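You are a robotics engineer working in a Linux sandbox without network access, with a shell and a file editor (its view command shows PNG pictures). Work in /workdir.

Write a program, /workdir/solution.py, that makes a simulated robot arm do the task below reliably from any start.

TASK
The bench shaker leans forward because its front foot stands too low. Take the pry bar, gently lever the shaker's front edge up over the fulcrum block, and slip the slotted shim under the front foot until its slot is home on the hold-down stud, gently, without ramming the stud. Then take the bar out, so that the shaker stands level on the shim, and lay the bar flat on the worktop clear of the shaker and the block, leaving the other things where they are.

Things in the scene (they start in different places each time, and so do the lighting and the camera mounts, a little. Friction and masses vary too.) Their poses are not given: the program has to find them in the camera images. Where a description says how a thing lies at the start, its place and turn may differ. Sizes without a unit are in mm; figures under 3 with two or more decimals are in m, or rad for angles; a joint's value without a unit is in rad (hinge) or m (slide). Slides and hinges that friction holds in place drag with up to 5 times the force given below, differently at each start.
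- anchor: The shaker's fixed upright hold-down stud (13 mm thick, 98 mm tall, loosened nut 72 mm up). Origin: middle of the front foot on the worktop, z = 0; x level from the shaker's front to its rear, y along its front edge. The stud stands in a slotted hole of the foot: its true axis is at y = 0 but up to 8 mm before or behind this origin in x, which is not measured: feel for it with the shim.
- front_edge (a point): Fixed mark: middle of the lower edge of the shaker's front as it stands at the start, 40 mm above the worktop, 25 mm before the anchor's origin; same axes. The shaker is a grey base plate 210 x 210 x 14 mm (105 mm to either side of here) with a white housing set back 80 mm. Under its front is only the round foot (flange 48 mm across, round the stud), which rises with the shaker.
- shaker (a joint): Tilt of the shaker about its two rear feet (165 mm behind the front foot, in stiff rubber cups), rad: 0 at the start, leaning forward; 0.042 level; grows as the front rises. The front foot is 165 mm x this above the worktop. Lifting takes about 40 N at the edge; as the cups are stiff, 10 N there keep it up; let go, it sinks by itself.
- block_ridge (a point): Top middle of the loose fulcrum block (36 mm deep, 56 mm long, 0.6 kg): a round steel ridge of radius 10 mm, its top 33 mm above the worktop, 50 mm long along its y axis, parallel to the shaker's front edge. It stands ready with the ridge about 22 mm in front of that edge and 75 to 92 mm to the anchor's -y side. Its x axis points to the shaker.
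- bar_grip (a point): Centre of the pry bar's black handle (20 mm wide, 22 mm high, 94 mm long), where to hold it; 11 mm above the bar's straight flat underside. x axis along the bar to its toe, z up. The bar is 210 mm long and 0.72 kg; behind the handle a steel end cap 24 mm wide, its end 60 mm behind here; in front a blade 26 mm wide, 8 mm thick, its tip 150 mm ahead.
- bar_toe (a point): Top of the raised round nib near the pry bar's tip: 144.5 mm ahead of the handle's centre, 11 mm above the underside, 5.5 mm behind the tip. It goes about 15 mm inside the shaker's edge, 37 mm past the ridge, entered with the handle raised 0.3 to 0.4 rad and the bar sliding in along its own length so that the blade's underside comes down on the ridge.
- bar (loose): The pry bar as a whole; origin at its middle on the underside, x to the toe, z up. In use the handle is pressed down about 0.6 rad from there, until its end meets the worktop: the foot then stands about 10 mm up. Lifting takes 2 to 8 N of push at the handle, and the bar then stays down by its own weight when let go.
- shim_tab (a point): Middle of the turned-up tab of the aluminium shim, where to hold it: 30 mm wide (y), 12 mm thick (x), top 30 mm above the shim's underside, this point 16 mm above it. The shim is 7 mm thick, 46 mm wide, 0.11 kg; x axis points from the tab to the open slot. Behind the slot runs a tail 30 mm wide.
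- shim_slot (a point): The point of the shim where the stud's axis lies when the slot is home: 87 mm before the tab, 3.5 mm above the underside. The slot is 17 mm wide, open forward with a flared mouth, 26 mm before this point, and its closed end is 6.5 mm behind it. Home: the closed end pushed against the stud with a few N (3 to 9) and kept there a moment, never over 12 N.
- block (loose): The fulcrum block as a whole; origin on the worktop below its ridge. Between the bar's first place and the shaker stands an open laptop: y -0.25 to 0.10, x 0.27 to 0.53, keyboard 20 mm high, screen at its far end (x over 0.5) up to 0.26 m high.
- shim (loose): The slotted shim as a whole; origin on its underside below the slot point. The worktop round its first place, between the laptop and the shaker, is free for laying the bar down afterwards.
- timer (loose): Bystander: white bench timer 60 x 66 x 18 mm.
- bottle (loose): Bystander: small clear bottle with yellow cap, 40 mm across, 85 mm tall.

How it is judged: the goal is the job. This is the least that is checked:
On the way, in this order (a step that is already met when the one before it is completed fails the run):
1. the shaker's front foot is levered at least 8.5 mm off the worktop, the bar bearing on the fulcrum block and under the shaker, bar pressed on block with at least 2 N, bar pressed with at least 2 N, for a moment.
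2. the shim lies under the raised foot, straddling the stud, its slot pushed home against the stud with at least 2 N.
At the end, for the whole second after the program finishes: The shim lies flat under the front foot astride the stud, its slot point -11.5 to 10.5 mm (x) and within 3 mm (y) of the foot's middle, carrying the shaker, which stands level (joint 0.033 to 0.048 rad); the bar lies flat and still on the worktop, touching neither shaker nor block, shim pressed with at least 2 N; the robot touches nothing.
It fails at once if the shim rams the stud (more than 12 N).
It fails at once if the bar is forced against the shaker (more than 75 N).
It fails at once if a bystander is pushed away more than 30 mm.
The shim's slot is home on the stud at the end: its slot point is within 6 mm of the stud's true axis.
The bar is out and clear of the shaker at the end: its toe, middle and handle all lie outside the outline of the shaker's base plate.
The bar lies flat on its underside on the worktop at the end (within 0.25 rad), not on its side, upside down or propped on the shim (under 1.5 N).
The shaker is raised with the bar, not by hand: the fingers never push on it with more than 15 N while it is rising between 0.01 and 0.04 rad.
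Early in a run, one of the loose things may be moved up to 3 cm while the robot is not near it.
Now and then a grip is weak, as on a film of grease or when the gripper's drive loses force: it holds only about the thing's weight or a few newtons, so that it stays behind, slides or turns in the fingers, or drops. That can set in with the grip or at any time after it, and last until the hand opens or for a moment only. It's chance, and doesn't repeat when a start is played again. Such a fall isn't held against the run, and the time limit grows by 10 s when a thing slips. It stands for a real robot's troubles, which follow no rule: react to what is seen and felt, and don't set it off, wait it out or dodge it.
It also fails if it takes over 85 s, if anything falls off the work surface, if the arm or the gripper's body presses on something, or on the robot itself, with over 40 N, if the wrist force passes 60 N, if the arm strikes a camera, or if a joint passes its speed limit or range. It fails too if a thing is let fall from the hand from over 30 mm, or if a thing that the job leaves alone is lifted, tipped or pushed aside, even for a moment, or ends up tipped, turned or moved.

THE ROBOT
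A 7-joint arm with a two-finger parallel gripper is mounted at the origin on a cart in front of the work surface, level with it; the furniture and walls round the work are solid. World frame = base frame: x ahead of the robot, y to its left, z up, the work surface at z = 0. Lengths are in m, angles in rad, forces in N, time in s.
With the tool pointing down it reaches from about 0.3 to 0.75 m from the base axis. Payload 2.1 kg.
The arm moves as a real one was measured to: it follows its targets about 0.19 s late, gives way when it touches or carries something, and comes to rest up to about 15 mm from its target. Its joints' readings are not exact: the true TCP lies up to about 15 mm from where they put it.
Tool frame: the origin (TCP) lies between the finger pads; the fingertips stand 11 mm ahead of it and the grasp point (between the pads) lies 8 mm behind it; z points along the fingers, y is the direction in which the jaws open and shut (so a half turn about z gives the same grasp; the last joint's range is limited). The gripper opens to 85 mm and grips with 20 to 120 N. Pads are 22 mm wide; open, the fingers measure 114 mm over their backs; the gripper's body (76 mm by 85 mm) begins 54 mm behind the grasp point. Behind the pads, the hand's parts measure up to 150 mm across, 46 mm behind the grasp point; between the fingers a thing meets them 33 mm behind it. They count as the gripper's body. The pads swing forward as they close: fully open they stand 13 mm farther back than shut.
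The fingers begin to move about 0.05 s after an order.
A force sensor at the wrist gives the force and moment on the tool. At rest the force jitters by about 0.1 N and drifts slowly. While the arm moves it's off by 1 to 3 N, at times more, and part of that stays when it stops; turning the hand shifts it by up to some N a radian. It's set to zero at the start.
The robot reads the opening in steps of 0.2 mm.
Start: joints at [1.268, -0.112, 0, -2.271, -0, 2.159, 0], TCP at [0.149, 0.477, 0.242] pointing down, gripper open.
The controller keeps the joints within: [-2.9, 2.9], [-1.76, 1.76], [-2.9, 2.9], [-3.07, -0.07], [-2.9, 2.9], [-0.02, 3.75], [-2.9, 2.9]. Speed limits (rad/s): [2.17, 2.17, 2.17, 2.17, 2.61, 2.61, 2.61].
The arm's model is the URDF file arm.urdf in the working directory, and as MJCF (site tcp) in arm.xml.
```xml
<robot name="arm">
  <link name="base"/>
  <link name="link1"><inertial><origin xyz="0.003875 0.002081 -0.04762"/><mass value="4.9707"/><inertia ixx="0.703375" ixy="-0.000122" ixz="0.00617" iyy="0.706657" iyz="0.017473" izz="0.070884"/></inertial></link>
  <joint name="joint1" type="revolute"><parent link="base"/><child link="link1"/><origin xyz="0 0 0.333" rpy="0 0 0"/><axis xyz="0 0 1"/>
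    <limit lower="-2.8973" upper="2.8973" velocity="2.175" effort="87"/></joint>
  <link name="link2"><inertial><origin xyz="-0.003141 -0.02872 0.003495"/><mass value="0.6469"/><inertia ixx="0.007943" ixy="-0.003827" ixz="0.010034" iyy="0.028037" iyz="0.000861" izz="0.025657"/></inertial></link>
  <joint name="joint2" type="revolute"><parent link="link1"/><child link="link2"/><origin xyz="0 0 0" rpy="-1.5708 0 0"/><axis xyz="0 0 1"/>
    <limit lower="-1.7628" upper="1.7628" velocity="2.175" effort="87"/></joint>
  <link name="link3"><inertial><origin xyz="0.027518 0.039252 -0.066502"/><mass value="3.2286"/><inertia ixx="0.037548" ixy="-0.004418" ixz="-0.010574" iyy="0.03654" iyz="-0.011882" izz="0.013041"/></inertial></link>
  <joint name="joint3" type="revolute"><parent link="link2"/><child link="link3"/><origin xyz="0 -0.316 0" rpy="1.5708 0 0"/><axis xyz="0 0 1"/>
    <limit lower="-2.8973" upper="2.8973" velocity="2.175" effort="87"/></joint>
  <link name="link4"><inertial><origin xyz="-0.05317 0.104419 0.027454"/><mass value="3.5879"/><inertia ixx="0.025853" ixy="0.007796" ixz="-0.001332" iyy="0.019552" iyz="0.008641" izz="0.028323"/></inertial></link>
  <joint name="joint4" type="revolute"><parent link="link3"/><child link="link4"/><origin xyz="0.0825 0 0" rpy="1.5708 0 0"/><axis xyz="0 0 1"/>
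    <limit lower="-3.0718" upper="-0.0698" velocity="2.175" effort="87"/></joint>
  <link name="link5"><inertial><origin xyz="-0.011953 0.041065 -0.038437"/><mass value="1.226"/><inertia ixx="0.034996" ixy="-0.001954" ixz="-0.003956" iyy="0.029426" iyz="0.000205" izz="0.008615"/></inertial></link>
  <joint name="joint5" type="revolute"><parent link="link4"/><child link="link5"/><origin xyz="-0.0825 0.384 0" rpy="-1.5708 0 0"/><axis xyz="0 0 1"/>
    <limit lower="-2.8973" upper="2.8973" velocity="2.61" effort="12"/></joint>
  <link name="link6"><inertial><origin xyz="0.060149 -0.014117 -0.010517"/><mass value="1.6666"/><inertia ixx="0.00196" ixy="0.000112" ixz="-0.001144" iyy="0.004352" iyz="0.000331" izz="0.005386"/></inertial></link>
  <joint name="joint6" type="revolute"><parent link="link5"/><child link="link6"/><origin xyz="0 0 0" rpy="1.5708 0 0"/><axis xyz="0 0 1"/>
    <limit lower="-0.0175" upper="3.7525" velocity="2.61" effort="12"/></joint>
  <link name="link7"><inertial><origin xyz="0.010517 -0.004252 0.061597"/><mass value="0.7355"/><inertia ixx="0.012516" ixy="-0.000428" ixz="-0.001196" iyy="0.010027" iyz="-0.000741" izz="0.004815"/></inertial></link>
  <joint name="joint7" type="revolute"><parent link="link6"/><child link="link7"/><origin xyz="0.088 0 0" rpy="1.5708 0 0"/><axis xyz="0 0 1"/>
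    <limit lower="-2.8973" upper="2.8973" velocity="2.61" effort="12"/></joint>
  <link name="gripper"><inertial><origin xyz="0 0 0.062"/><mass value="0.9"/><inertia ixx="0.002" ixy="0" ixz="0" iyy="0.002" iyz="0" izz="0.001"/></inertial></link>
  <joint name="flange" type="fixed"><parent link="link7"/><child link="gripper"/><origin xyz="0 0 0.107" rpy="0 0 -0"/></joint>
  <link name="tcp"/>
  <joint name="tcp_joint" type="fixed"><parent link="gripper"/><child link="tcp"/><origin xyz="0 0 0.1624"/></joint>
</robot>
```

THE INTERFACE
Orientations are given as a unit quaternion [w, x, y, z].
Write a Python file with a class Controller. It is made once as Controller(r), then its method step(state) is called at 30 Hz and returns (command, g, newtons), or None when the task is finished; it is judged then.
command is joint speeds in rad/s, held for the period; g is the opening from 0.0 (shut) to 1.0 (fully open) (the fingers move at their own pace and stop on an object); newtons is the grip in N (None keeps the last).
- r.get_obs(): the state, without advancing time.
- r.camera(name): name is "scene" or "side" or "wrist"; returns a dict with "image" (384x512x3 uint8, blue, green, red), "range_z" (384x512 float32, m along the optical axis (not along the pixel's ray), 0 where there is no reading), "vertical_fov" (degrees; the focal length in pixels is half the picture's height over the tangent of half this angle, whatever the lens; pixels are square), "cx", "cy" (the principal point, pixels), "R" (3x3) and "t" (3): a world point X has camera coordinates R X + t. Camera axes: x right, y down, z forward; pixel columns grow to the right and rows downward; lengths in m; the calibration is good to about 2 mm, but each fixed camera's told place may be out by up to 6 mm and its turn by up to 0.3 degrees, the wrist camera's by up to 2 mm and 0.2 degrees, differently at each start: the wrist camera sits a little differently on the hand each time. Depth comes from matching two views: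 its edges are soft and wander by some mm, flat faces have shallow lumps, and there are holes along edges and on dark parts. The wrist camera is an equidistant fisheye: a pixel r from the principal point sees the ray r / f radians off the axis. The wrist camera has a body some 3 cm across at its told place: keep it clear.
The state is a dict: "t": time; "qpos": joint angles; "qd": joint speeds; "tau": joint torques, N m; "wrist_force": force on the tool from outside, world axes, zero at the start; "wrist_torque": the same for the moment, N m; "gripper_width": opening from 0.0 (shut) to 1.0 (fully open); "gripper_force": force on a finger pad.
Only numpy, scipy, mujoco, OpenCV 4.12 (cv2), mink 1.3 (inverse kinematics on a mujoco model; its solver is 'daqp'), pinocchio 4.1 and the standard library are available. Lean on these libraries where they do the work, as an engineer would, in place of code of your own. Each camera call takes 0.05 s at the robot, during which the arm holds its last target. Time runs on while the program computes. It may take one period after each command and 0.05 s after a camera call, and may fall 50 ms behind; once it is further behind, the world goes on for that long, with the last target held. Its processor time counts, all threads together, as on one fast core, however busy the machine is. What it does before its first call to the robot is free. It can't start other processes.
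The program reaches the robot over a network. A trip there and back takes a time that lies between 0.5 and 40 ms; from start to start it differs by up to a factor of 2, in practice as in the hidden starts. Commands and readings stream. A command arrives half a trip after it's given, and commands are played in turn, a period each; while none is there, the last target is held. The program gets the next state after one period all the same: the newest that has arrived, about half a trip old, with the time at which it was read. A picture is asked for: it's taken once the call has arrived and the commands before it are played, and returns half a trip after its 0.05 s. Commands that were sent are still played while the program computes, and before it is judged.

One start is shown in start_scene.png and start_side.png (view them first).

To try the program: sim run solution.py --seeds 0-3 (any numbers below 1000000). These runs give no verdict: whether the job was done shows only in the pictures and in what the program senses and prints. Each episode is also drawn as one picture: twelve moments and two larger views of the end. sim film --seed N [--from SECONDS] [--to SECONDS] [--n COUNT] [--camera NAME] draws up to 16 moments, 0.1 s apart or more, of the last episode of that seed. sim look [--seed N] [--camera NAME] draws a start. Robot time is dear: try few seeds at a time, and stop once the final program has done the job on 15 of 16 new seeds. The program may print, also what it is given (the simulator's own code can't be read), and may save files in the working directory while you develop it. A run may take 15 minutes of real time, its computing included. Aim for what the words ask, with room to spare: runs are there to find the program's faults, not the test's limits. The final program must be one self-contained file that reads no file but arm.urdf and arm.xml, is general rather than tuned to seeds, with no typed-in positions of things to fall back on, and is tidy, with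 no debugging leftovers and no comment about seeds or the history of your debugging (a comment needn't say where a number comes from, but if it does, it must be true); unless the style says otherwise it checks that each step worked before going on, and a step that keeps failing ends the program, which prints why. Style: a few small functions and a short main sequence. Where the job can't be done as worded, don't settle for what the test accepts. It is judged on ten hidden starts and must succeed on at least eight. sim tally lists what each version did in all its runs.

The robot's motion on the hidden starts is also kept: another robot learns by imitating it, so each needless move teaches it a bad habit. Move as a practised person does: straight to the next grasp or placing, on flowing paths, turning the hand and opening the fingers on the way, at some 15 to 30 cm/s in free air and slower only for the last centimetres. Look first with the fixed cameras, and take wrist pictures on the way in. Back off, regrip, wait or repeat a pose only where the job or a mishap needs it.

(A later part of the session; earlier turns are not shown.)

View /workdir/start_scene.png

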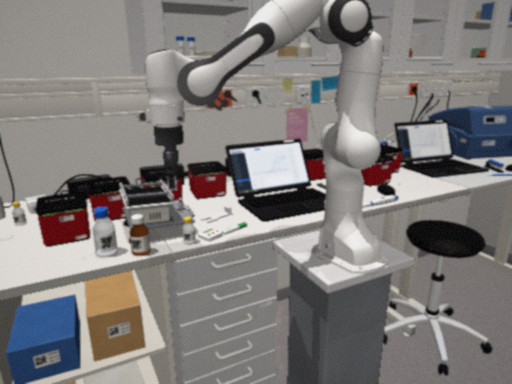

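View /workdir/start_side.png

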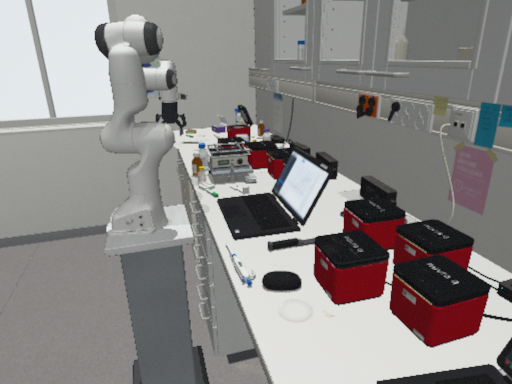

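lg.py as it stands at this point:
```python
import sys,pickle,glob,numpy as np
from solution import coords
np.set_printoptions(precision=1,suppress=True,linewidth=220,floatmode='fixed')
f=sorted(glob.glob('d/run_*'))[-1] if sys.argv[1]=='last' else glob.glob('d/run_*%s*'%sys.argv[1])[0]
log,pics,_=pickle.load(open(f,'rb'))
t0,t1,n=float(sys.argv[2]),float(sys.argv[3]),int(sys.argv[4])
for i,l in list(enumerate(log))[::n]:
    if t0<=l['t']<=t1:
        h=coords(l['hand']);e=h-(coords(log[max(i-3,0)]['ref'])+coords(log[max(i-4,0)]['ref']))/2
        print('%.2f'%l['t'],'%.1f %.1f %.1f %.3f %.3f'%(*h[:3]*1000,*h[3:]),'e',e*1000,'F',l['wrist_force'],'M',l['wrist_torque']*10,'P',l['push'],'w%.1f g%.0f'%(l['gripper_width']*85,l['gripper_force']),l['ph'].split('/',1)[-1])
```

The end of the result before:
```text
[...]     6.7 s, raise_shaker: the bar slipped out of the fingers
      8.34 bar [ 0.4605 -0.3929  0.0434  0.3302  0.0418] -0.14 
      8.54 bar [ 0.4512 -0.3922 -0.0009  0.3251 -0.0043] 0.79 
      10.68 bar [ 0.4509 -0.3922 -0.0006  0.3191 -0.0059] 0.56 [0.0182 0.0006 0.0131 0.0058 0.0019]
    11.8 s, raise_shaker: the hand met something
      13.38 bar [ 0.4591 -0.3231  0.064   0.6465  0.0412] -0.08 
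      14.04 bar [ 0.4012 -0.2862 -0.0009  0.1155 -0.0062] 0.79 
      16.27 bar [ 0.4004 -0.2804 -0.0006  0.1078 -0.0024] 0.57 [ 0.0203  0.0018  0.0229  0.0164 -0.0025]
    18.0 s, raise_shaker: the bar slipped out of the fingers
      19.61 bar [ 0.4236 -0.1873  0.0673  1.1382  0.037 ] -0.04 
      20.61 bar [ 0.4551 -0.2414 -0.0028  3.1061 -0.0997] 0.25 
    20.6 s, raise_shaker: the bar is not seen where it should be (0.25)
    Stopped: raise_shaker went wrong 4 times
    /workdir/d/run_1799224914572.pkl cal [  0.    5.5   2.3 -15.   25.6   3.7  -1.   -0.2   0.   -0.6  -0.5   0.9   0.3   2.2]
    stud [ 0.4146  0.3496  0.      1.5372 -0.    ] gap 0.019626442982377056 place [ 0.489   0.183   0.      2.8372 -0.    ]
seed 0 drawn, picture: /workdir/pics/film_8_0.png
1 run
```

```bash
cd /workdir; python lg.py last 3.5 12.3 2; sim film --seed 0 --from 5.8 --to 12.5 --n 16 --camera side
```

View /workdir/pics/film_8_0.png

```text
3.52 417.8 -156.5 187.2 0.821 -0.001 e [-0.1  0.4  0.6 -1.0 -0.8] F [ 0.2 -0.2 -1.2] M [ 1.1  0.5 -0.0] P [0.0 0.0 0.0] w46.1 g0 pick/run
3.58 418.2 -173.8 185.7 0.787 -0.001 e [ 0.0  0.5  0.6 -0.9 -0.9] F [-0.6 -1.1 -0.1] M [ 1.0  0.4 -0.1] P [0.0 0.0 0.0] w46.1 g0 pick/run
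3.65 418.6 -191.1 184.3 0.753 -0.001 e [ 0.1  0.6  0.7 -0.7 -0.9] F [-1.6 -1.0 -1.0] M [ 1.1  0.5 -0.1] P [0.0 0.0 0.0] w46.1 g0 pick/run
3.72 419.0 -208.4 182.8 0.719 -0.001 e [ 0.1  0.7  0.8  0.4 -1.0] F [-1.3 -1.5 -0.2] M [ 1.2  0.5 -0.1] P [0.0 0.0 0.0] w46.1 g0 pick/run
3.78 419.4 -225.7 181.4 0.685 -0.001 e [ 0.2  0.7  0.9  0.5 -1.0] F [-0.5 -1.4  1.1] M [ 1.0  0.3 -0.1] P [0.0 0.0 0.0] w46.1 g0 pick/run
3.85 419.8 -243.1 179.9 0.650 -0.001 e [ 0.3  0.7  0.9  0.0 -1.2] F [ 0.5 -1.2  0.3] M [ 0.9  0.6 -0.1] P [0.0 0.0 0.0] w46.1 g0 pick/run
3.92 420.4 -260.5 178.4 0.615 -0.002 e [ 0.6  0.7  1.0 -0.2 -1.6] F [-0.2 -0.6 -1.4] M [ 1.0  0.3 -0.1] P [0.0 0.0 0.0] w46.1 g0 pick/run
3.98 420.7 -277.8 176.9 0.581 -0.002 e [ 0.5  0.8  1.0 -0.4 -1.6] F [-1.9 -0.4  1.1] M [1.1 0.5 0.0] P [0.0 0.0 0.0] w46.1 g0 pick/run
4.05 420.9 -295.2 175.5 0.546 -0.001 e [ 0.4  0.7  1.1 -0.7 -1.4] F [-0.4 -0.8  0.3] M [ 1.1  0.4 -0.0] P [0.0 0.0 0.0] w46.1 g0 pick/run
4.12 421.0 -312.8 174.0 0.511 -0.001 e [ 0.2  0.5  1.2 -1.1 -1.3] F [ 0.1 -2.2  0.1] M [ 0.9  0.3 -0.1] P [0.0 0.0 0.0] w46.1 g0 pick/run
4.18 421.2 -330.4 172.5 0.477 -0.001 e [ 0.1  0.3  1.3 -1.3 -1.1] F [-0.3 -2.8  0.0] M [0.9 0.4 0.0] P [0.0 0.0 0.0] w46.1 g0 pick/run
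4.25 421.4 -347.8 171.1 0.442 -0.001 e [ 0.0  0.2  1.3 -1.4 -0.9] F [-0.6 -2.0  0.9] M [ 0.8  0.3 -0.1] P [0.0 0.0 0.0] w46.1 g0 pick/run
4.32 421.7 -365.2 169.6 0.408 -0.001 e [-0.0  0.2  1.4 -1.5 -0.7] F [-0.7 -0.6  0.1] M [ 1.0  0.3 -0.1] P [0.0 0.0 0.0] w46.1 g0 pick/run
4.38 422.1 -382.4 168.1 0.374 -0.001 e [ 0.1  0.0  1.5 -1.9 -0.6] F [-2.8  0.1 -0.4] M [ 0.4  0.2 -0.2] P [0.0 0.0 0.0] w46.1 g0 pick/run
4.45 422.5 -398.2 166.1 0.343 -0.000 e [ 0.1 -0.9  1.8 -3.4 -0.4] F [-0.0 -1.5 -0.7] M [-0.9 -0.0 -0.1] P [0.0 0.0 0.0] w46.1 g0 pick/run
4.58 422.4 -414.8 156.8 0.311 0.001 e [ -0.2  -7.5  -3.8 -15.0   1.1] F [-0.7 -2.8  0.1] M [-1.4  0.3 -0.1] P [0.0 0.0 0.0] w46.1 g0 pick/find_flat/search
4.65 423.0 -415.4 150.4 0.308 0.002 e [ 0.4 -3.4 -4.9 -8.6  1.9] F [-0.9 -1.4 -1.1] M [ 0.4  0.9 -0.1] P [0.0 0.0 0.0] w46.1 g0 pick/run
4.72 424.6 -414.1 145.3 0.310 0.001 e [ 2.0 -1.0 -3.7 -4.9  1.5] F [-0.6 -1.6  0.3] M [ 0.3 -0.4 -0.1] P [0.0 0.0 0.0] w46.1 g0 pick/run
4.78 425.5 -412.3 140.1 0.313 -0.000 e [ 2.8  0.8 -2.2 -1.9 -0.0] F [-1.0 -0.9 -0.2] M [ 1.2 -0.2 -0.1] P [0.0 0.0 0.0] w46.1 g0 pick/run
4.85 425.6 -411.1 134.4 0.314 -0.001 e [ 2.1  1.5 -0.7 -0.7 -0.7] F [-1.0 -1.6 -0.1] M [ 0.5  0.5 -0.2] P [0.0 0.0 0.0] w46.1 g0 pick/run
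4.92 426.4 -409.8 127.6 0.315 -0.001 e [ 0.9  1.4  0.7 -0.4 -1.1] F [-1.0 -1.1  0.9] M [ 0.3  1.0 -0.1] P [0.0 0.0 0.0] w46.1 g0 pick/run
4.98 429.1 -407.5 119.2 0.315 -0.001 e [-0.1  1.1  1.5 -0.6 -1.4] F [-0.3 -1.4  1.3] M [ 0.3  0.8 -0.1] P [0.0 0.0 0.0] w46.1 g0 pick/run
5.05 433.1 -404.6 109.4 0.316 -0.001 e [-0.7  0.8  1.7 -0.9 -0.9] F [-1.1 -1.5 -0.2] M [ 0.4  0.3 -0.0] P [0.0 0.0 0.0] w46.1 g0 pick/run
5.12 437.6 -401.3 99.0 0.316 0.000 e [-1.1  0.6  1.4 -1.0  0.0] F [-2.0 -0.8 -0.7] M [ 0.8  0.3 -0.2] P [0.0 0.0 0.0] w46.1 g0 pick/run
5.18 442.4 -398.0 88.5 0.317 0.001 e [-1.2  0.5  1.1 -1.1  0.8] F [-1.2 -2.7 -0.9] M [ 0.7  0.3 -0.2] P [0.0 0.0 0.0] w46.1 g0 pick/run
5.25 447.5 -394.7 78.1 0.318 0.001 e [-1.1  0.3  1.0 -1.0  1.2] F [-1.0 -2.9  0.5] M [ 0.7  0.3 -0.2] P [0.0 0.0 0.0] w46.1 g0 pick/run
5.32 452.5 -391.4 67.9 0.319 0.001 e [-1.0  0.2  0.9 -1.0  1.3] F [-0.4 -1.0 -1.6] M [ 0.9  0.1 -0.1] P [0.0 0.0 0.0] w46.1 g0 pick/run
5.38 457.4 -388.1 57.9 0.320 0.001 e [-0.7  0.2  0.8 -0.9  1.4] F [-0.8 -0.1 -0.4] M [ 1.1 -0.3 -0.0] P [0.0 0.0 0.0] w46.1 g0 pick/run
5.45 461.5 -385.4 48.6 0.321 0.002 e [-0.2  0.4  0.5 -0.8  1.5] F [-0.7 -0.3 -0.2] M [ 1.4 -0.6 -0.2] P [0.0 0.0 0.0] w46.1 g0 pick/run
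5.52 463.9 -383.8 40.8 0.322 0.002 e [ 0.1  0.6  0.1 -0.5  1.7] F [-0.9 -1.2  0.4] M [ 1.3 -0.6 -0.1] P [0.0 0.0 0.0] w46.1 g0 pick/run
5.58 464.7 -383.3 34.7 0.322 0.002 e [ 0.2  0.7  0.1 -0.3  1.7] F [-1.0 -0.5  0.1] M [ 1.2 -0.2 -0.2] P [0.0 0.0 0.0] w46.1 g0 pick/run
5.65 464.7 -383.3 29.6 0.322 0.002 e [ 0.1  0.6  0.6 -0.3  1.8] F [-1.4 -0.8  0.4] M [ 0.8  0.3 -0.1] P [0.0 0.0 0.0] w46.1 g0 pick/run
5.72 464.7 -383.2 24.6 0.322 0.002 e [ 0.1  0.7  1.0 -0.0  1.7] F [-0.3 -1.7  0.5] M [ 0.8 -0.0 -0.1] P [0.0 0.0 0.0] w46.1 g0 pick/run
5.78 464.8 -383.0 19.9 0.322 0.002 e [0.2 0.8 0.9 0.1 1.6] F [-0.5 -1.6  0.1] M [ 0.9  0.1 -0.1] P [0.0 0.0 0.0] w46.1 g0 pick/run
5.85 464.8 -382.9 16.3 0.322 0.001 e [0.2 1.0 0.5 0.1 1.1] F [-0.5 -0.8 -1.0] M [ 1.0 -0.1 -0.2] P [0.0 0.0 0.0] w46.1 g0 pick/run
5.92 464.8 -382.9 14.6 0.322 0.001 e [ 0.2  0.9  0.2 -0.2  0.6] F [-0.4 -1.1 -0.4] M [ 0.8  0.1 -0.1] P [0.0 0.0 0.0] w46.1 g0 pick/wait
5.98 464.6 -383.2 14.3 0.321 0.000 e [-0.0  0.7  0.3 -0.9  0.3] F [-0.8 -0.6  0.2] M [ 0.9  0.4 -0.0] P [0.0 0.0 0.0] w46.1 g0 pick/wait
6.05 464.6 -383.7 14.6 0.321 -0.000 e [ 0.0  0.1  0.6 -1.6 -0.1] F [-0.8 -0.8  0.0] M [ 0.8  0.1 -0.1] P [0.0 0.0 0.0] w37.7 g0 pick/wait
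6.12 464.6 -384.0 14.7 0.320 -0.000 e [ 0.0 -0.2  0.7 -2.0 -0.2] F [-0.8 -0.5 -0.5] M [ 0.9  0.2 -0.0] P [0.0 0.0 0.0] w27.8 g0 pick/wait
6.18 464.8 -384.1 14.8 0.321 -0.000 e [ 0.2 -0.2  0.8 -1.3 -0.3] F [-2.9  1.0  4.2] M [ 4.4  7.9 -0.3] P [0.0 0.0 2.5] w18.5 g57 carry_bar/map_site/find_flat/search
6.31 465.5 -384.6 15.2 0.322 -0.001 e [ 0.9 -0.7  1.2 -0.6 -0.8] F [-1.6  0.3  1.2] M [ 4.8  2.9 -0.3] P [0.0 0.0 5.1] w17.3 g102 carry_bar/map_site/find_block/find_flat/search
6.38 465.8 -384.7 15.4 0.322 -0.001 e [ 1.2 -0.8  1.2 -0.3 -0.9] F [-1.8  0.4  0.5] M [4.4 4.4 0.2] P [0.0 0.0 6.2] w17.3 g102 carry_bar/map_site
6.44 466.0 -384.8 15.8 0.322 -0.001 e [ 1.3 -0.9  0.5 -0.2 -1.1] F [-0.9 -0.6 -4.3] M [1.6 0.2 0.1] P [0.0 0.0 6.7] w18.9 g38 carry_bar/run
6.51 466.1 -384.9 18.8 0.322 -0.001 e [ 1.4 -1.0  0.2 -0.0 -1.1] F [-2.6  0.0 -3.4] M [4.3 1.4 0.0] P [0.0 0.0 6.9] w19.4 g17 carry_bar/run
6.58 466.5 -385.0 25.8 0.322 -0.001 e [ 1.6 -1.0  1.5  0.2 -1.4] F [-2.1  0.4 -2.3] M [ 5.0  1.5 -0.0] P [0.0 0.0 7.0] w19.4 g13 carry_bar/run
6.64 467.1 -385.4 35.9 0.323 -0.002 e [ 2.1 -1.3  4.3  0.3 -2.5] F [-0.6 -0.8 -0.7] M [ 1.5  0.5 -0.0] P [0.0 0.0 7.0] w15.4 g0 carry_bar/run
6.71 468.6 -386.6 47.7 0.323 -0.005 e [ 3.3 -2.4  8.3  0.3 -5.4] F [ 0.8 -0.8  1.1] M [ 0.9 -0.0 -0.1] P [0.0 0.0 3.0] w4.8 g0 release/wait
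6.78 469.6 -387.6 58.9 0.323 -0.007 e [ 3.0 -2.5 15.4  0.0 -5.7] F [-3.0  0.6 -0.4] M [ 4.6  4.0 -0.2] P [0.0 0.0 1.3] w0.0 g0 release/wait
6.84 473.0 -390.6 68.1 0.321 -0.017 e [  5.1  -4.5  26.3  -1.6 -13.4] F [-0.7 -2.0  2.3] M [-0.2  1.7  0.2] P [0.0 0.0 0.5] w0.0 g0 release/wait
6.91 473.3 -390.9 70.5 0.321 -0.018 e [  5.5  -4.9  28.7  -1.6 -14.7] F [-0.4 -1.1  3.7] M [-0.3 -0.9 -0.0] P [0.0 0.0 0.2] w3.6 g0 release/wait
6.97 470.6 -388.7 64.8 0.321 -0.012 e [ 2.7 -2.6 23.0 -1.3 -9.0] F [-0.5 -0.8  1.8] M [ 0.8  0.2 -0.1] P [0.0 0.0 0.1] w13.2 g0 rise/run
7.04 467.0 -385.6 55.8 0.321 -0.005 e [-0.9  0.5 14.1 -1.3 -1.3] F [-1.1 -1.2  0.7] M [ 1.2  0.7 -0.1] P [0.0 0.0 0.0] w23.3 g0 rise/run
7.11 464.0 -382.9 47.4 0.321 0.002 e [-3.8  3.1  5.4 -1.6  5.3] F [-1.4  0.1 -0.5] M [ 1.0  0.5 -0.1] P [0.0 0.0 0.0] w33.1 g0 rise/run
7.17 462.2 -381.3 42.2 0.321 0.006 e [-5.7  4.9 -1.5 -1.6  9.4] F [-1.4  0.1 -1.8] M [ 1.4  0.5 -0.1] P [0.0 0.0 0.0] w42.9 g0 rise/run
7.24 462.4 -381.3 42.5 0.321 0.005 e [-5.7  5.0 -6.2 -1.7  9.0] F [-0.8  0.2 -3.1] M [ 1.7  0.8 -0.1] P [0.0 0.0 0.0] w46.1 g0 rise/run
7.31 463.8 -382.3 48.6 0.321 0.001 e [-4.5  4.2 -8.8 -1.6  6.3] F [-0.7 -0.3 -2.1] M [ 1.0  0.2 -0.1] P [0.0 0.0 0.0] w46.1 g0 rise/run
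7.38 465.6 -383.8 59.8 0.321 -0.002 e [-3.1  3.1 -8.7 -1.6  4.4] F [-0.2 -0.5 -1.1] M [ 0.7  0.3 -0.0] P [0.0 0.0 0.0] w46.1 g0 rise/run
7.44 467.5 -385.3 73.5 0.320 -0.005 e [-1.6  2.0 -6.8 -1.6  2.6] F [-1.4  0.6 -0.7] M [0.5 0.0 0.0] P [0.0 0.0 0.0] w46.1 g0 rise/run
7.51 468.8 -386.5 87.4 0.320 -0.007 e [-0.7  1.1 -4.7 -1.6  1.4] F [-1.0 -0.4 -0.3] M [ 0.7  0.1 -0.0] P [0.0 0.0 0.0] w46.1 g0 rise/run
7.58 469.6 -387.4 100.6 0.320 -0.009 e [-0.3  0.6 -3.1 -1.7  0.8] F [-0.0 -0.4 -0.9] M [ 0.6  0.1 -0.1] P [0.0 0.0 0.0] w46.1 g0 rise/run
7.71 470.0 -388.3 120.4 0.319 -0.011 e [-0.3  0.0  6.5 -2.1 -0.3] F [-1.0 -0.1  1.3] M [ 0.6  0.4 -0.1] P [0.0 0.0 0.0] w46.1 g0 pick/run
7.78 469.7 -388.3 124.3 0.319 -0.011 e [-0.7  0.2  3.4 -2.1  0.4] F [-0.8 -0.4  1.1] M [ 0.7  0.4 -0.0] P [0.0 0.0 0.0] w46.1 g0 pick/run
7.84 469.4 -388.1 124.8 0.319 -0.011 e [-1.2  0.5 -0.3 -2.0  1.3] F [-0.5 -0.7 -0.0] M [ 0.5  0.3 -0.0] P [0.0 0.0 0.0] w46.1 g0 pick/run
7.91 469.2 -388.0 125.9 0.319 -0.010 e [-1.5  0.8 -4.7 -1.9  2.2] F [-0.8  0.0 -1.7] M [0.8 0.4 0.0] P [0.0 0.0 0.0] w46.1 g0 pick/run
7.97 469.4 -388.0 132.3 0.319 -0.010 e [-1.6  0.8 -8.5 -1.6  2.9] F [-1.6 -0.9 -3.3] M [0.9 0.5 0.1] P [0.0 0.0 0.0] w46.1 g0 pick/run
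8.04 470.1 -388.5 146.1 0.320 -0.010 e [-1.2  0.6 -9.6 -0.9  3.0] F [-1.1 -0.4 -2.6] M [1.0 0.2 0.1] P [0.0 0.0 0.0] w46.1 g0 pick/run
8.11 471.2 -389.1 164.9 0.319 -0.011 e [-0.6  0.1 -7.9 -1.1  2.3] F [-1.1 -1.1  0.7] M [ 0.6  0.4 -0.1] P [0.0 0.0 0.0] w46.1 g0 pick/run
8.18 472.1 -389.6 184.2 0.319 -0.013 e [-0.1 -0.2 -4.5 -1.3  1.3] F [-1.9  0.1  1.7] M [ 0.6  0.3 -0.1] P [0.0 0.0 0.0] w46.1 g0 pick/run
8.24 472.6 -389.7 199.2 0.319 -0.014 e [ 0.1 -0.2 -0.6 -1.4  0.3] F [-0.5 -0.8  3.5] M [ 0.4  0.3 -0.2] P [0.0 0.0 0.0] w46.1 g0 pick
8.38 472.5 -388.7 203.5 0.319 -0.013 e [-0.2  0.9  0.4 -1.2  1.3] F [-1.2 -1.5  1.2] M [ 0.8  0.3 -0.1] P [0.0 0.0 0.0] w46.1 g0 pick/find_anywhere/search
8.44 471.8 -387.9 197.3 0.319 -0.010 e [-1.0  1.8 -2.7 -1.0  4.7] F [-1.5 -1.3  1.1] M [ 0.8  0.4 -0.0] P [0.0 0.0 0.0] w46.1 g0 pick/find_anywhere/search
8.51 472.0 -388.1 188.9 0.319 -0.010 e [-0.7  1.6 -5.0 -1.2  4.0] F [-1.0  0.8 -0.2] M [ 0.7  0.1 -0.0] P [0.0 0.0 0.0] w46.1 g0 pick/find_anywhere/search
8.57 471.9 -388.1 180.7 0.318 -0.011 e [-0.8  1.6 -6.5 -1.4  3.6] F [-0.7 -1.2 -1.6] M [ 0.6  0.3 -0.1] P [0.0 0.0 0.0] w46.1 g0 pick/run
8.64 471.8 -388.1 174.1 0.318 -0.011 e [-1.0  1.6 -6.4 -1.7  3.1] F [-1.0 -2.0 -0.4] M [ 0.7  0.3 -0.1] P [0.0 0.0 0.0] w46.1 g0 pick/run
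8.71 471.7 -388.1 168.2 0.318 -0.012 e [-1.1  1.6 -5.2 -1.8  2.4] F [-0.7 -1.6  1.0] M [ 0.7  0.2 -0.1] P [0.0 0.0 0.0] w46.1 g0 pick/run
8.78 471.5 -388.0 161.8 0.318 -0.012 e [-1.1  1.6 -3.5 -1.7  1.6] F [ 0.9 -0.9  0.7] M [ 0.6  0.3 -0.2] P [0.0 0.0 0.0] w46.1 g0 pick/run
8.84 471.2 -387.8 153.5 0.318 -0.013 e [-1.2  1.6 -2.0 -1.8  0.7] F [-1.3 -0.6  0.3] M [ 0.6  0.2 -0.2] P [0.0 0.0 0.0] w46.1 g0 pick/run
8.91 470.6 -387.5 142.8 0.319 -0.012 e [-1.4  1.6 -1.2 -1.9  0.1] F [-0.9 -1.7  0.9] M [ 0.6  0.3 -0.1] P [0.0 0.0 0.0] w46.1 g0 pick/run
8.97 469.8 -387.3 130.6 0.320 -0.011 e [-1.7  1.5 -1.3 -1.6  0.7] F [-0.9 -2.0  1.4] M [ 0.6  0.3 -0.0] P [0.0 0.0 0.0] w46.1 g0 pick/run
9.04 469.0 -387.0 117.9 0.320 -0.009 e [-2.0  1.5 -1.7 -1.3  1.2] F [-1.4 -1.2  0.9] M [ 0.7  0.3 -0.0] P [0.0 0.0 0.0] w46.1 g0 pick/run
9.11 468.4 -386.7 105.4 0.321 -0.008 e [-2.1  1.5 -2.0 -1.1  1.4] F [-1.8 -1.2 -0.0] M [ 0.7  0.3 -0.1] P [0.0 0.0 0.0] w46.1 g0 pick/run
9.18 468.0 -386.3 93.1 0.322 -0.007 e [-2.1  1.5 -2.1 -0.7  1.5] F [-0.8 -1.0 -0.1] M [ 0.7  0.2 -0.1] P [0.0 0.0 0.0] w46.1 g0 pick/run
9.24 467.6 -386.0 80.9 0.323 -0.006 e [-2.0  1.6 -2.1 -0.3  1.4] F [-0.6 -0.5 -0.6] M [ 0.7  0.3 -0.1] P [0.0 0.0 0.0] w46.1 g0 pick/run
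9.31 467.2 -385.6 68.8 0.324 -0.005 e [-1.9  1.6 -2.0  0.1  1.3] F [-1.1 -1.6 -0.7] M [ 0.7  0.2 -0.1] P [0.0 0.0 0.0] w46.1 g0 pick/run
9.38 466.9 -385.3 56.9 0.325 -0.004 e [-1.8  1.6 -2.0  0.4  1.3] F [-1.1 -1.0  0.1] M [ 0.7  0.3 -0.0] P [0.0 0.0 0.0] w46.1 g0 pick/run
9.44 466.5 -385.0 46.2 0.325 -0.003 e [-1.8  1.7 -2.4 -0.0  1.4] F [-1.0 -0.1  0.5] M [ 0.9  0.2 -0.0] P [0.0 0.0 0.0] w46.1 g0 pick/run
9.51 466.2 -384.8 37.4 0.325 -0.003 e [-2.0  1.8 -2.8 -0.3  1.6] F [-1.5 -0.6 -1.2] M [ 0.8  0.3 -0.1] P [0.0 0.0 0.0] w46.1 g0 pick/run
9.57 466.2 -384.7 31.1 0.325 -0.003 e [-2.0  1.8 -2.7 -0.4  1.7] F [-0.6 -0.7 -0.7] M [ 0.9  0.3 -0.2] P [0.0 0.0 0.0] w46.1 g0 pick/run
9.64 466.4 -384.9 26.3 0.325 -0.003 e [-1.7  1.6 -1.9 -0.4  1.6] F [ 0.3 -1.9  0.5] M [ 0.6  0.2 -0.1] P [0.0 0.0 0.0] w46.1 g0 pick/run
9.71 466.7 -385.1 21.7 0.325 -0.003 e [-1.5  1.3 -1.1 -0.4  1.4] F [-1.1 -1.0 -0.5] M [ 0.6  0.2 -0.2] P [0.0 0.0 0.0] w46.1 g0 pick/run
9.78 466.9 -385.3 17.2 0.325 -0.003 e [-1.3  1.2 -1.0 -0.4  1.3] F [-0.8 -0.8 -0.4] M [ 0.6  0.2 -0.1] P [0.0 0.0 0.0] w46.1 g0 pick/run
9.84 466.9 -385.3 13.6 0.325 -0.003 e [-1.3  1.2 -1.4 -0.4  1.4] F [-0.7 -0.6 -0.1] M [ 0.8  0.2 -0.1] P [0.0 0.0 0.0] w46.1 g0 pick/run
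9.91 466.9 -385.3 11.8 0.325 -0.003 e [-1.3  1.2 -1.7 -0.4  1.6] F [-1.1 -0.7 -0.5] M [ 0.7  0.2 -0.1] P [0.0 0.0 0.0] w46.1 g0 pick/wait
9.97 466.9 -385.3 11.6 0.325 -0.003 e [-1.3  1.1 -1.7 -0.4  1.6] F [-1.4 -0.8  0.4] M [ 0.8  0.5 -0.1] P [0.0 0.0 0.0] w46.1 g0 pick/wait
10.04 467.2 -385.5 11.8 0.325 -0.003 e [-1.0  0.9 -1.4 -0.4  1.2] F [-1.2 -0.7  0.2] M [ 0.7  0.3 -0.1] P [0.0 0.0 0.0] w46.1 g0 pick/wait
10.11 467.3 -385.7 12.0 0.325 -0.003 e [-0.9  0.8 -1.3 -0.4  1.0] F [-1.0 -0.7  0.3] M [ 0.7  0.2 -0.1] P [0.0 0.0 0.0] w46.1 g0 pick/wait
10.18 467.4 -385.7 12.0 0.325 -0.003 e [-0.8  0.8 -1.2 -0.4  1.0] F [-0.7 -0.6  0.3] M [ 0.9  0.3 -0.1] P [0.0 0.0 0.0] w46.1 g0 pick/wait
10.24 467.4 -385.7 12.0 0.325 -0.003 e [-0.8  0.7 -1.2 -0.4  0.9] F [-0.8 -0.7  0.4] M [ 0.8  0.2 -0.1] P [0.0 0.0 0.0] w46.1 g0 pick/wait
10.31 467.4 -385.7 12.0 0.325 -0.003 e [-0.8  0.7 -1.2 -0.4  0.9] F [-0.8 -0.8  0.1] M [ 0.9  0.3 -0.1] P [0.0 0.0 0.0] w46.1 g0 pick/wait
10.38 467.4 -385.8 12.0 0.325 -0.003 e [-0.8  0.7 -1.2 -0.4  0.9] F [-0.7 -0.7  0.3] M [ 0.8  0.2 -0.0] P [0.0 0.0 0.0] w46.1 g0 pick/wait
10.44 467.5 -385.8 12.1 0.325 -0.003 e [-0.7  0.7 -1.2 -0.4  0.9] F [-0.9 -0.5  0.3] M [ 0.8  0.2 -0.1] P [0.0 0.0 0.0] w46.1 g0 pick/wait
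10.51 467.5 -385.8 12.1 0.325 -0.003 e [-0.7  0.6 -1.1 -0.4  0.8] F [-0.8 -0.6  0.2] M [ 0.7  0.3 -0.1] P [0.0 0.0 0.0] w42.5 g0 pick/wait
10.57 467.6 -385.9 12.2 0.325 -0.004 e [-0.6  0.6 -1.1 -0.4  0.7] F [-1.0 -0.7  0.2] M [ 0.8  0.2 -0.1] P [0.0 0.0 0.0] w32.9 g0 pick/wait
10.64 467.6 -385.9 12.2 0.325 -0.004 e [-0.6  0.6 -1.0 -0.4  0.7] F [-0.8 -0.9  0.1] M [ 0.8  0.2 -0.1] P [0.0 0.0 0.0] w22.8 g0 pick/wait
10.78 467.9 -385.9 12.7 0.325 -0.004 e [-0.3  0.6 -0.6 -0.1  0.3] F [-0.8 -0.1 -1.5] M [2.1 0.3 0.0] P [0.0 0.0 4.1] w17.5 g100 carry_bar/run
10.84 467.9 -385.9 12.7 0.325 -0.004 e [-0.3  0.6 -0.6 -0.1  0.3] F [-0.7 -0.1 -1.6] M [2.3 0.2 0.0] P [0.0 0.0 5.8] w17.5 g100 carry_bar/run
10.91 468.0 -386.0 12.8 0.325 -0.004 e [-0.2  0.5 -1.0 -0.1  0.1] F [-0.2 -0.6 -5.9] M [ 0.8 -0.4 -0.1] P [0.0 0.0 6.5] w17.5 g99 carry_bar/run
10.97 467.8 -385.8 13.4 0.325 -0.004 e [-0.4  0.6 -2.6 -0.1  0.4] F [-0.8 -1.0 -8.2] M [ 0.8  0.1 -0.1] P [0.0 0.0 6.8] w17.5 g99 carry_bar/run
11.04 467.5 -385.6 16.1 0.325 -0.002 e [-0.7  0.8 -4.6 -0.2  1.1] F [-0.6 -1.3 -8.7] M [0.8 0.1 0.0] P [0.0 0.0 7.0] w17.5 g99 carry_bar/run
11.11 467.4 -385.6 22.1 0.325 -0.001 e [-0.8  0.6 -5.5 -0.4  1.5] F [-0.9 -1.6 -9.2] M [ 1.1 -0.0 -0.2] P [0.0 0.0 7.0] w17.5 g99 carry_bar/run
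11.18 467.5 -385.9 30.6 0.324 0.000 e [-0.6  0.3 -5.1 -0.6  1.4] F [-2.2 -0.5 -8.0] M [ 0.5 -0.0  0.0] P [0.0 0.0 7.0] w17.5 g99 carry_bar/run
11.24 467.9 -386.1 39.8 0.325 0.001 e [-0.1 -0.3 -3.9 -1.6  0.9] F [-0.9 -0.8 -7.1] M [ 0.1 -0.4 -0.1] P [0.0 0.0 7.1] w17.5 g99 carry_bar/run
11.31 467.9 -385.1 48.7 0.332 0.001 e [ 0.7 -1.7 -2.2 -6.3  0.4] F [-0.4 -3.7 -5.9] M [-2.2 -1.2 -0.5] P [0.0 0.0 7.1] w17.5 g99 carry_bar/run
11.38 466.9 -380.4 55.6 0.362 0.001 e [ 1.5 -3.5 -0.5 -9.6 -0.4] F [ 0.7 -5.2 -5.6] M [-5.6 -3.6 -0.5] P [0.0 0.0 7.1] w17.5 g99 carry_bar/run
11.44 463.7 -369.8 59.8 0.421 0.002 e [ 1.7 -4.3  0.7 -9.8 -0.1] F [-0.3 -5.1 -8.0] M [-3.3 -1.0 -0.4] P [0.0 0.0 7.1] w17.5 g99 carry_bar/run
11.51 459.6 -354.7 61.5 0.500 0.001 e [ 1.8 -3.6  0.8 -5.9 -0.6] F [-0.1 -2.3 -8.6] M [-0.9 -0.7 -0.2] P [0.0 0.0 7.1] w17.5 g99 carry_bar/run
11.57 454.7 -337.2 61.9 0.585 0.002 e [ 1.5 -1.5 -0.0 -0.6 -0.4] F [-0.6 -0.9 -6.6] M [ 1.4 -0.2 -0.1] P [0.0 0.0 7.1] w17.5 g99 carry_bar/run
11.64 453.9 -325.5 63.5 0.639 -0.003 e [  5.3  -5.4   0.4 -26.1  -5.1] F [  8.5 -20.7 -13.8] M [-63.4 -18.7 -31.7] P [0.0 0.0 7.1] w17.5 g111 carry_bar/run
11.71 456.1 -324.5 67.1 0.687 -0.006 e [ 12.0 -19.9   2.8 -58.3  -7.8] F [ 10.0 -22.3 -13.9] M [-62.4 -22.7 -29.9] P [0.0 0.0 7.1] w17.8 g128 carry_bar/run
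11.78 458.2 -324.8 71.2 0.733 -0.008 e [ 18.7 -35.6   5.7 -92.7 -10.0] F [ 14.8 -29.9 -14.8] M [-81.6 -34.3 -39.0] P [0.0 0.0 4.6] w17.8 g139 release/wait
11.84 460.5 -325.7 75.9 0.779 -0.007 e [  25.2  -52.1    9.3 -123.7   -8.5] F [ 17.0 -37.0 -16.7] M [-102.2  -38.9  -47.7] P [0.0 0.0 1.9] w17.8 g148 release/wait
11.91 460.2 -322.7 79.1 0.806 -0.005 e [ 2.0  2.2  7.9 72.8  2.8] F [ 11.1 -26.5  -9.4] M [-73.4 -20.9 -32.4] P [0.0 0.0 0.8] w17.8 g152 release/wait
11.97 456.5 -317.4 79.1 0.783 -0.007 e [-1.7  7.5  7.9 50.7  0.6] F [ 21.4 -22.9 -14.6] M [-71.9 -51.0 -34.1] P [0.0 0.0 0.3] w17.8 g158 release/wait
12.04 445.9 -313.3 73.6 0.746 -0.002 e [-12.3  11.6   2.4  13.7   5.8] F [ 1.3 -4.2 -3.0] M [-5.0 -3.4 -0.8] P [0.0 0.0 0.1] w26.1 g3 release/wait
12.11 432.9 -307.5 65.1 0.731 0.006 e [-25.3  17.3  -6.1  -1.9  14.0] F [-4.4  1.3 -3.6] M [ 5.7  7.1 -0.3] P [0.0 0.0 0.1] w36.0 g0 rise/run
12.18 435.4 -311.9 64.1 0.720 0.006 e [-22.8  12.9  -7.1 -12.3  13.7] F [-1.4 -0.9 -2.1] M [ 1.5  1.6 -0.1] P [0.0 0.0 0.0] w45.1 g0 rise/run
12.24 442.5 -318.3 67.5 0.715 0.003 e [-15.4   6.4  -4.4 -18.3  11.0] F [ 0.2 -1.4 -1.3] M [-0.5 -0.7 -0.2] P [0.0 0.0 0.0] w46.1 g0 rise/run
picture: /workdir/pics/part_0_0.png
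```

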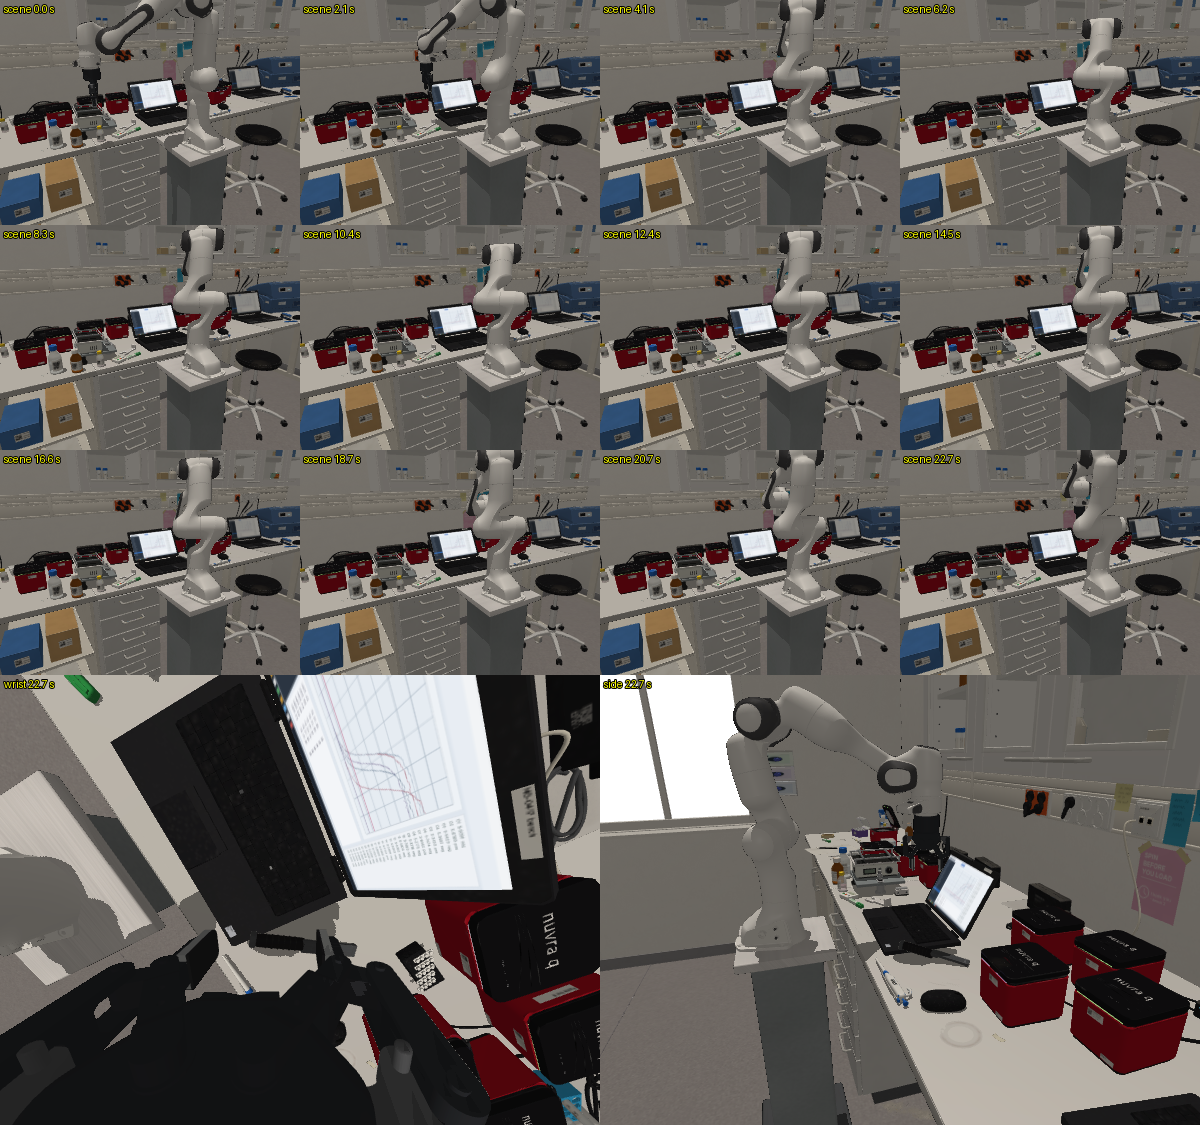

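```bash
cd /workdir; python lg.py last 15.2 18.1 3; python - <<'E'
import pickle,glob,numpy as np
log,pics,_=pickle.load(open(sorted(glob.glob('d/run_*'))[-1],'rb'))
print([(round(l['t'],2),round(l['cpu']*1000)) for l in log if l['cpu']>.025], np.median([l['cpu'] for l in log]))
E
```

```text
15.24 418.5 -282.5 27.7 0.108 -0.000 e [-0.4  1.6 -0.5 -7.8  6.0] F [-0.6  0.1 -0.6] M [ 0.8  0.3 -0.1] P [0.0 0.0 0.0] w46.1 g0 pick/run
15.34 419.7 -282.8 20.8 0.108 -0.001 e [ 0.7  1.3  0.5 -7.1  5.0] F [-1.3 -1.0 -0.7] M [ 0.2 -0.0 -0.1] P [0.0 0.0 0.0] w46.1 g0 pick/run
15.44 420.3 -283.1 19.9 0.116 -0.001 e [1.3 1.0 4.9 0.5 4.8] F [-3.3  1.4  6.0] M [8.5 6.8 0.6] P [0.0 0.0 0.0] w46.1 g3 pick/run
15.54 420.3 -283.1 19.9 0.118 -0.001 e [1.3 1.0 6.7 2.2 4.8] F [-2.6  1.4  5.2] M [8.5 4.5 0.4] P [0.0 0.0 0.0] w46.1 g3 pick/wait
15.64 420.2 -283.1 19.9 0.118 -0.001 e [1.2 1.1 6.7 2.3 4.9] F [-1.6  1.0  6.1] M [8.0 2.6 0.1] P [0.0 0.0 0.0] w46.1 g3 pick/wait
15.74 420.2 -283.1 19.9 0.118 -0.002 e [1.2 1.1 6.7 2.3 4.6] F [-2.0  1.5  7.5] M [9.1 3.9 0.3] P [0.0 0.0 0.0] w46.1 g4 pick/wait
15.84 420.2 -283.1 19.8 0.118 -0.002 e [1.2 1.0 6.7 2.3 4.5] F [-2.3  1.7  8.0] M [9.7 4.3 0.3] P [0.0 0.0 0.0] w46.1 g4 pick/wait
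15.94 420.2 -283.1 19.8 0.118 -0.002 e [1.2 1.0 6.6 2.3 4.4] F [-2.5  1.9  8.8] M [10.3  5.0  0.4] P [0.0 0.0 0.0] w46.1 g4 pick/wait
16.04 420.2 -283.1 19.8 0.118 -0.002 e [1.2 1.0 6.6 2.3 4.3] F [-2.7  1.8  9.5] M [11.0  5.6  0.5] P [0.0 0.0 0.0] w46.1 g5 pick/wait
16.14 420.0 -279.7 20.7 0.121 -0.000 e [1.1 4.4 7.5 5.8 5.7] F [-5.6 11.1 17.1] M [38.0 16.3  1.8] P [0.0 0.0 0.0] w37.9 g8 pick/wait
16.24 419.9 -275.3 22.0 0.127 -0.002 e [ 0.9  8.8  8.8 11.7  3.8] F [-1.1  2.5  5.1] M [ 8.6  0.8 -0.1] P [0.0 0.0 0.0] w23.0 g2 pick/wait
16.41 420.3 -279.4 22.4 0.120 -0.009 e [ 1.3  4.7  9.2  4.4 -2.6] F [-0.9  2.2  8.0] M [11.3  0.2  0.0] P [0.0 0.0 5.1] w16.6 g100 carry_bar/run
16.51 420.2 -280.1 22.5 0.118 -0.009 e [ 1.2  4.0  8.8  2.9 -3.3] F [0.4 1.9 3.7] M [ 8.2 -1.4  0.0] P [0.0 0.0 6.5] w16.6 g100 carry_bar/run
16.61 419.9 -280.7 22.8 0.117 -0.009 e [ 0.8  2.7  5.0  0.6 -3.4] F [-0.0 -0.1 -6.1] M [ 1.5 -0.5 -0.2] P [0.0 0.0 6.9] w16.6 g98 carry_bar/run
16.71 418.2 -281.5 25.1 0.116 -0.005 e [-1.1  0.7 -1.9 -1.9  0.5] F [-1.3 -0.0 -8.7] M [ 0.5  0.2 -0.1] P [0.0 0.0 7.0] w16.6 g98 carry_bar/run
16.81 417.4 -281.6 32.9 0.117 -0.000 e [-2.3 -1.1 -5.7 -2.9  4.1] F [-0.9 -0.6 -7.4] M [ 0.2  0.2 -0.0] P [0.0 0.0 7.1] w16.6 g98 carry_bar/run
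16.91 418.3 -281.0 44.5 0.118 0.000 e [-1.6 -2.1 -5.9 -3.3  4.1] F [-0.3 -1.2 -7.9] M [ 0.2 -0.3 -0.1] P [0.0 0.0 7.1] w16.6 g98 carry_bar/run
17.01 419.7 -279.4 57.0 0.128 -0.000 e [-0.3 -2.4 -3.9 -8.5  2.9] F [-0.5 -2.5 -6.4] M [-1.4 -0.4 -0.7] P [0.0 0.0 7.1] w16.6 g98 carry_bar/run
17.11 421.5 -279.7 66.1 0.171 -0.006 e [  2.1  -5.1  -1.4 -27.0  -3.4] F [ 2.7 -8.8 -8.6] M [-26.4  -5.0 -12.4] P [0.0 0.0 7.1] w16.6 g100 carry_bar/run
17.21 423.1 -284.2 70.2 0.253 -0.013 e [  4.8 -12.7   0.2 -53.5 -10.7] F [  6.7 -15.6 -12.3] M [-43.5 -16.0 -21.0] P [0.0 0.0 7.1] w16.6 g107 carry_bar/run
17.31 425.9 -291.7 73.7 0.351 -0.022 e [  9.1 -23.6   2.4 -76.9 -19.8] F [  7.5 -19.0 -12.6] M [-53.9 -22.0 -25.5] P [0.0 0.0 7.1] w16.6 g111 carry_bar/run
17.41 429.5 -298.7 78.0 0.453 -0.027 e [ 14.1 -33.9   5.3 -97.5 -24.7] F [ 10.3 -22.6 -13.1] M [-64.6 -26.7 -30.9] P [0.0 0.0 7.1] w16.6 g118 carry_bar/run
17.51 430.4 -297.6 80.7 0.584 -0.021 e [ 16.5 -36.2   6.6 -87.6 -18.4] F [  6.1 -18.2  -9.8] M [-53.8 -20.0 -26.0] P [0.0 0.0 7.1] w16.6 g143 carry_bar/run
17.61 432.4 -299.4 86.0 0.695 -0.016 e [ 19.9 -41.3  10.6 -98.2 -13.8] F [  9.8 -20.9  -9.1] M [-66.2 -29.0 -28.3] P [0.0 0.0 7.1] w16.6 g147 carry_bar/run
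17.71 435.9 -297.2 91.0 0.826 -0.009 e [ 24.7 -43.5  14.2 -85.6  -6.2] F [  5.8 -19.6  -2.8] M [-59.6 -32.3 -23.6] P [0.0 0.0 7.1] w16.6 g116 carry_bar/run
17.81 440.2 -288.8 97.8 0.934 -0.002 e [ 29.6 -46.4  19.8 -71.9   1.0] F [  5.4 -18.5   1.3] M [-46.5 -26.8 -15.6] P [0.0 0.0 7.1] w16.6 g112 carry_bar/run
17.91 443.7 -266.0 102.6 1.007 0.001 e [ 32.5 -45.1  23.6 -59.4   4.0] F [  5.9 -11.7   0.6] M [-29.3 -19.4  -8.4] P [0.0 0.0 7.1] w16.6 g107 carry_bar/run
18.01 441.3 -222.8 99.0 1.083 0.001 e [ 29.1 -27.9  19.0 -28.2   3.6] F [-1.2  0.4 -0.9] M [ 2.6  1.5 -0.3] P [0.0 0.0 3.0] w5.8 g0 release/wait
[(0.06, 90), (0.18, 28), (4.65, 28), (6.18, 37), (8.34, 44), (10.68, 41), (13.38, 42), (13.78, 26), (16.27, 44), (19.61, 50), (20.18, 32)] 0.0003475630000000507
```

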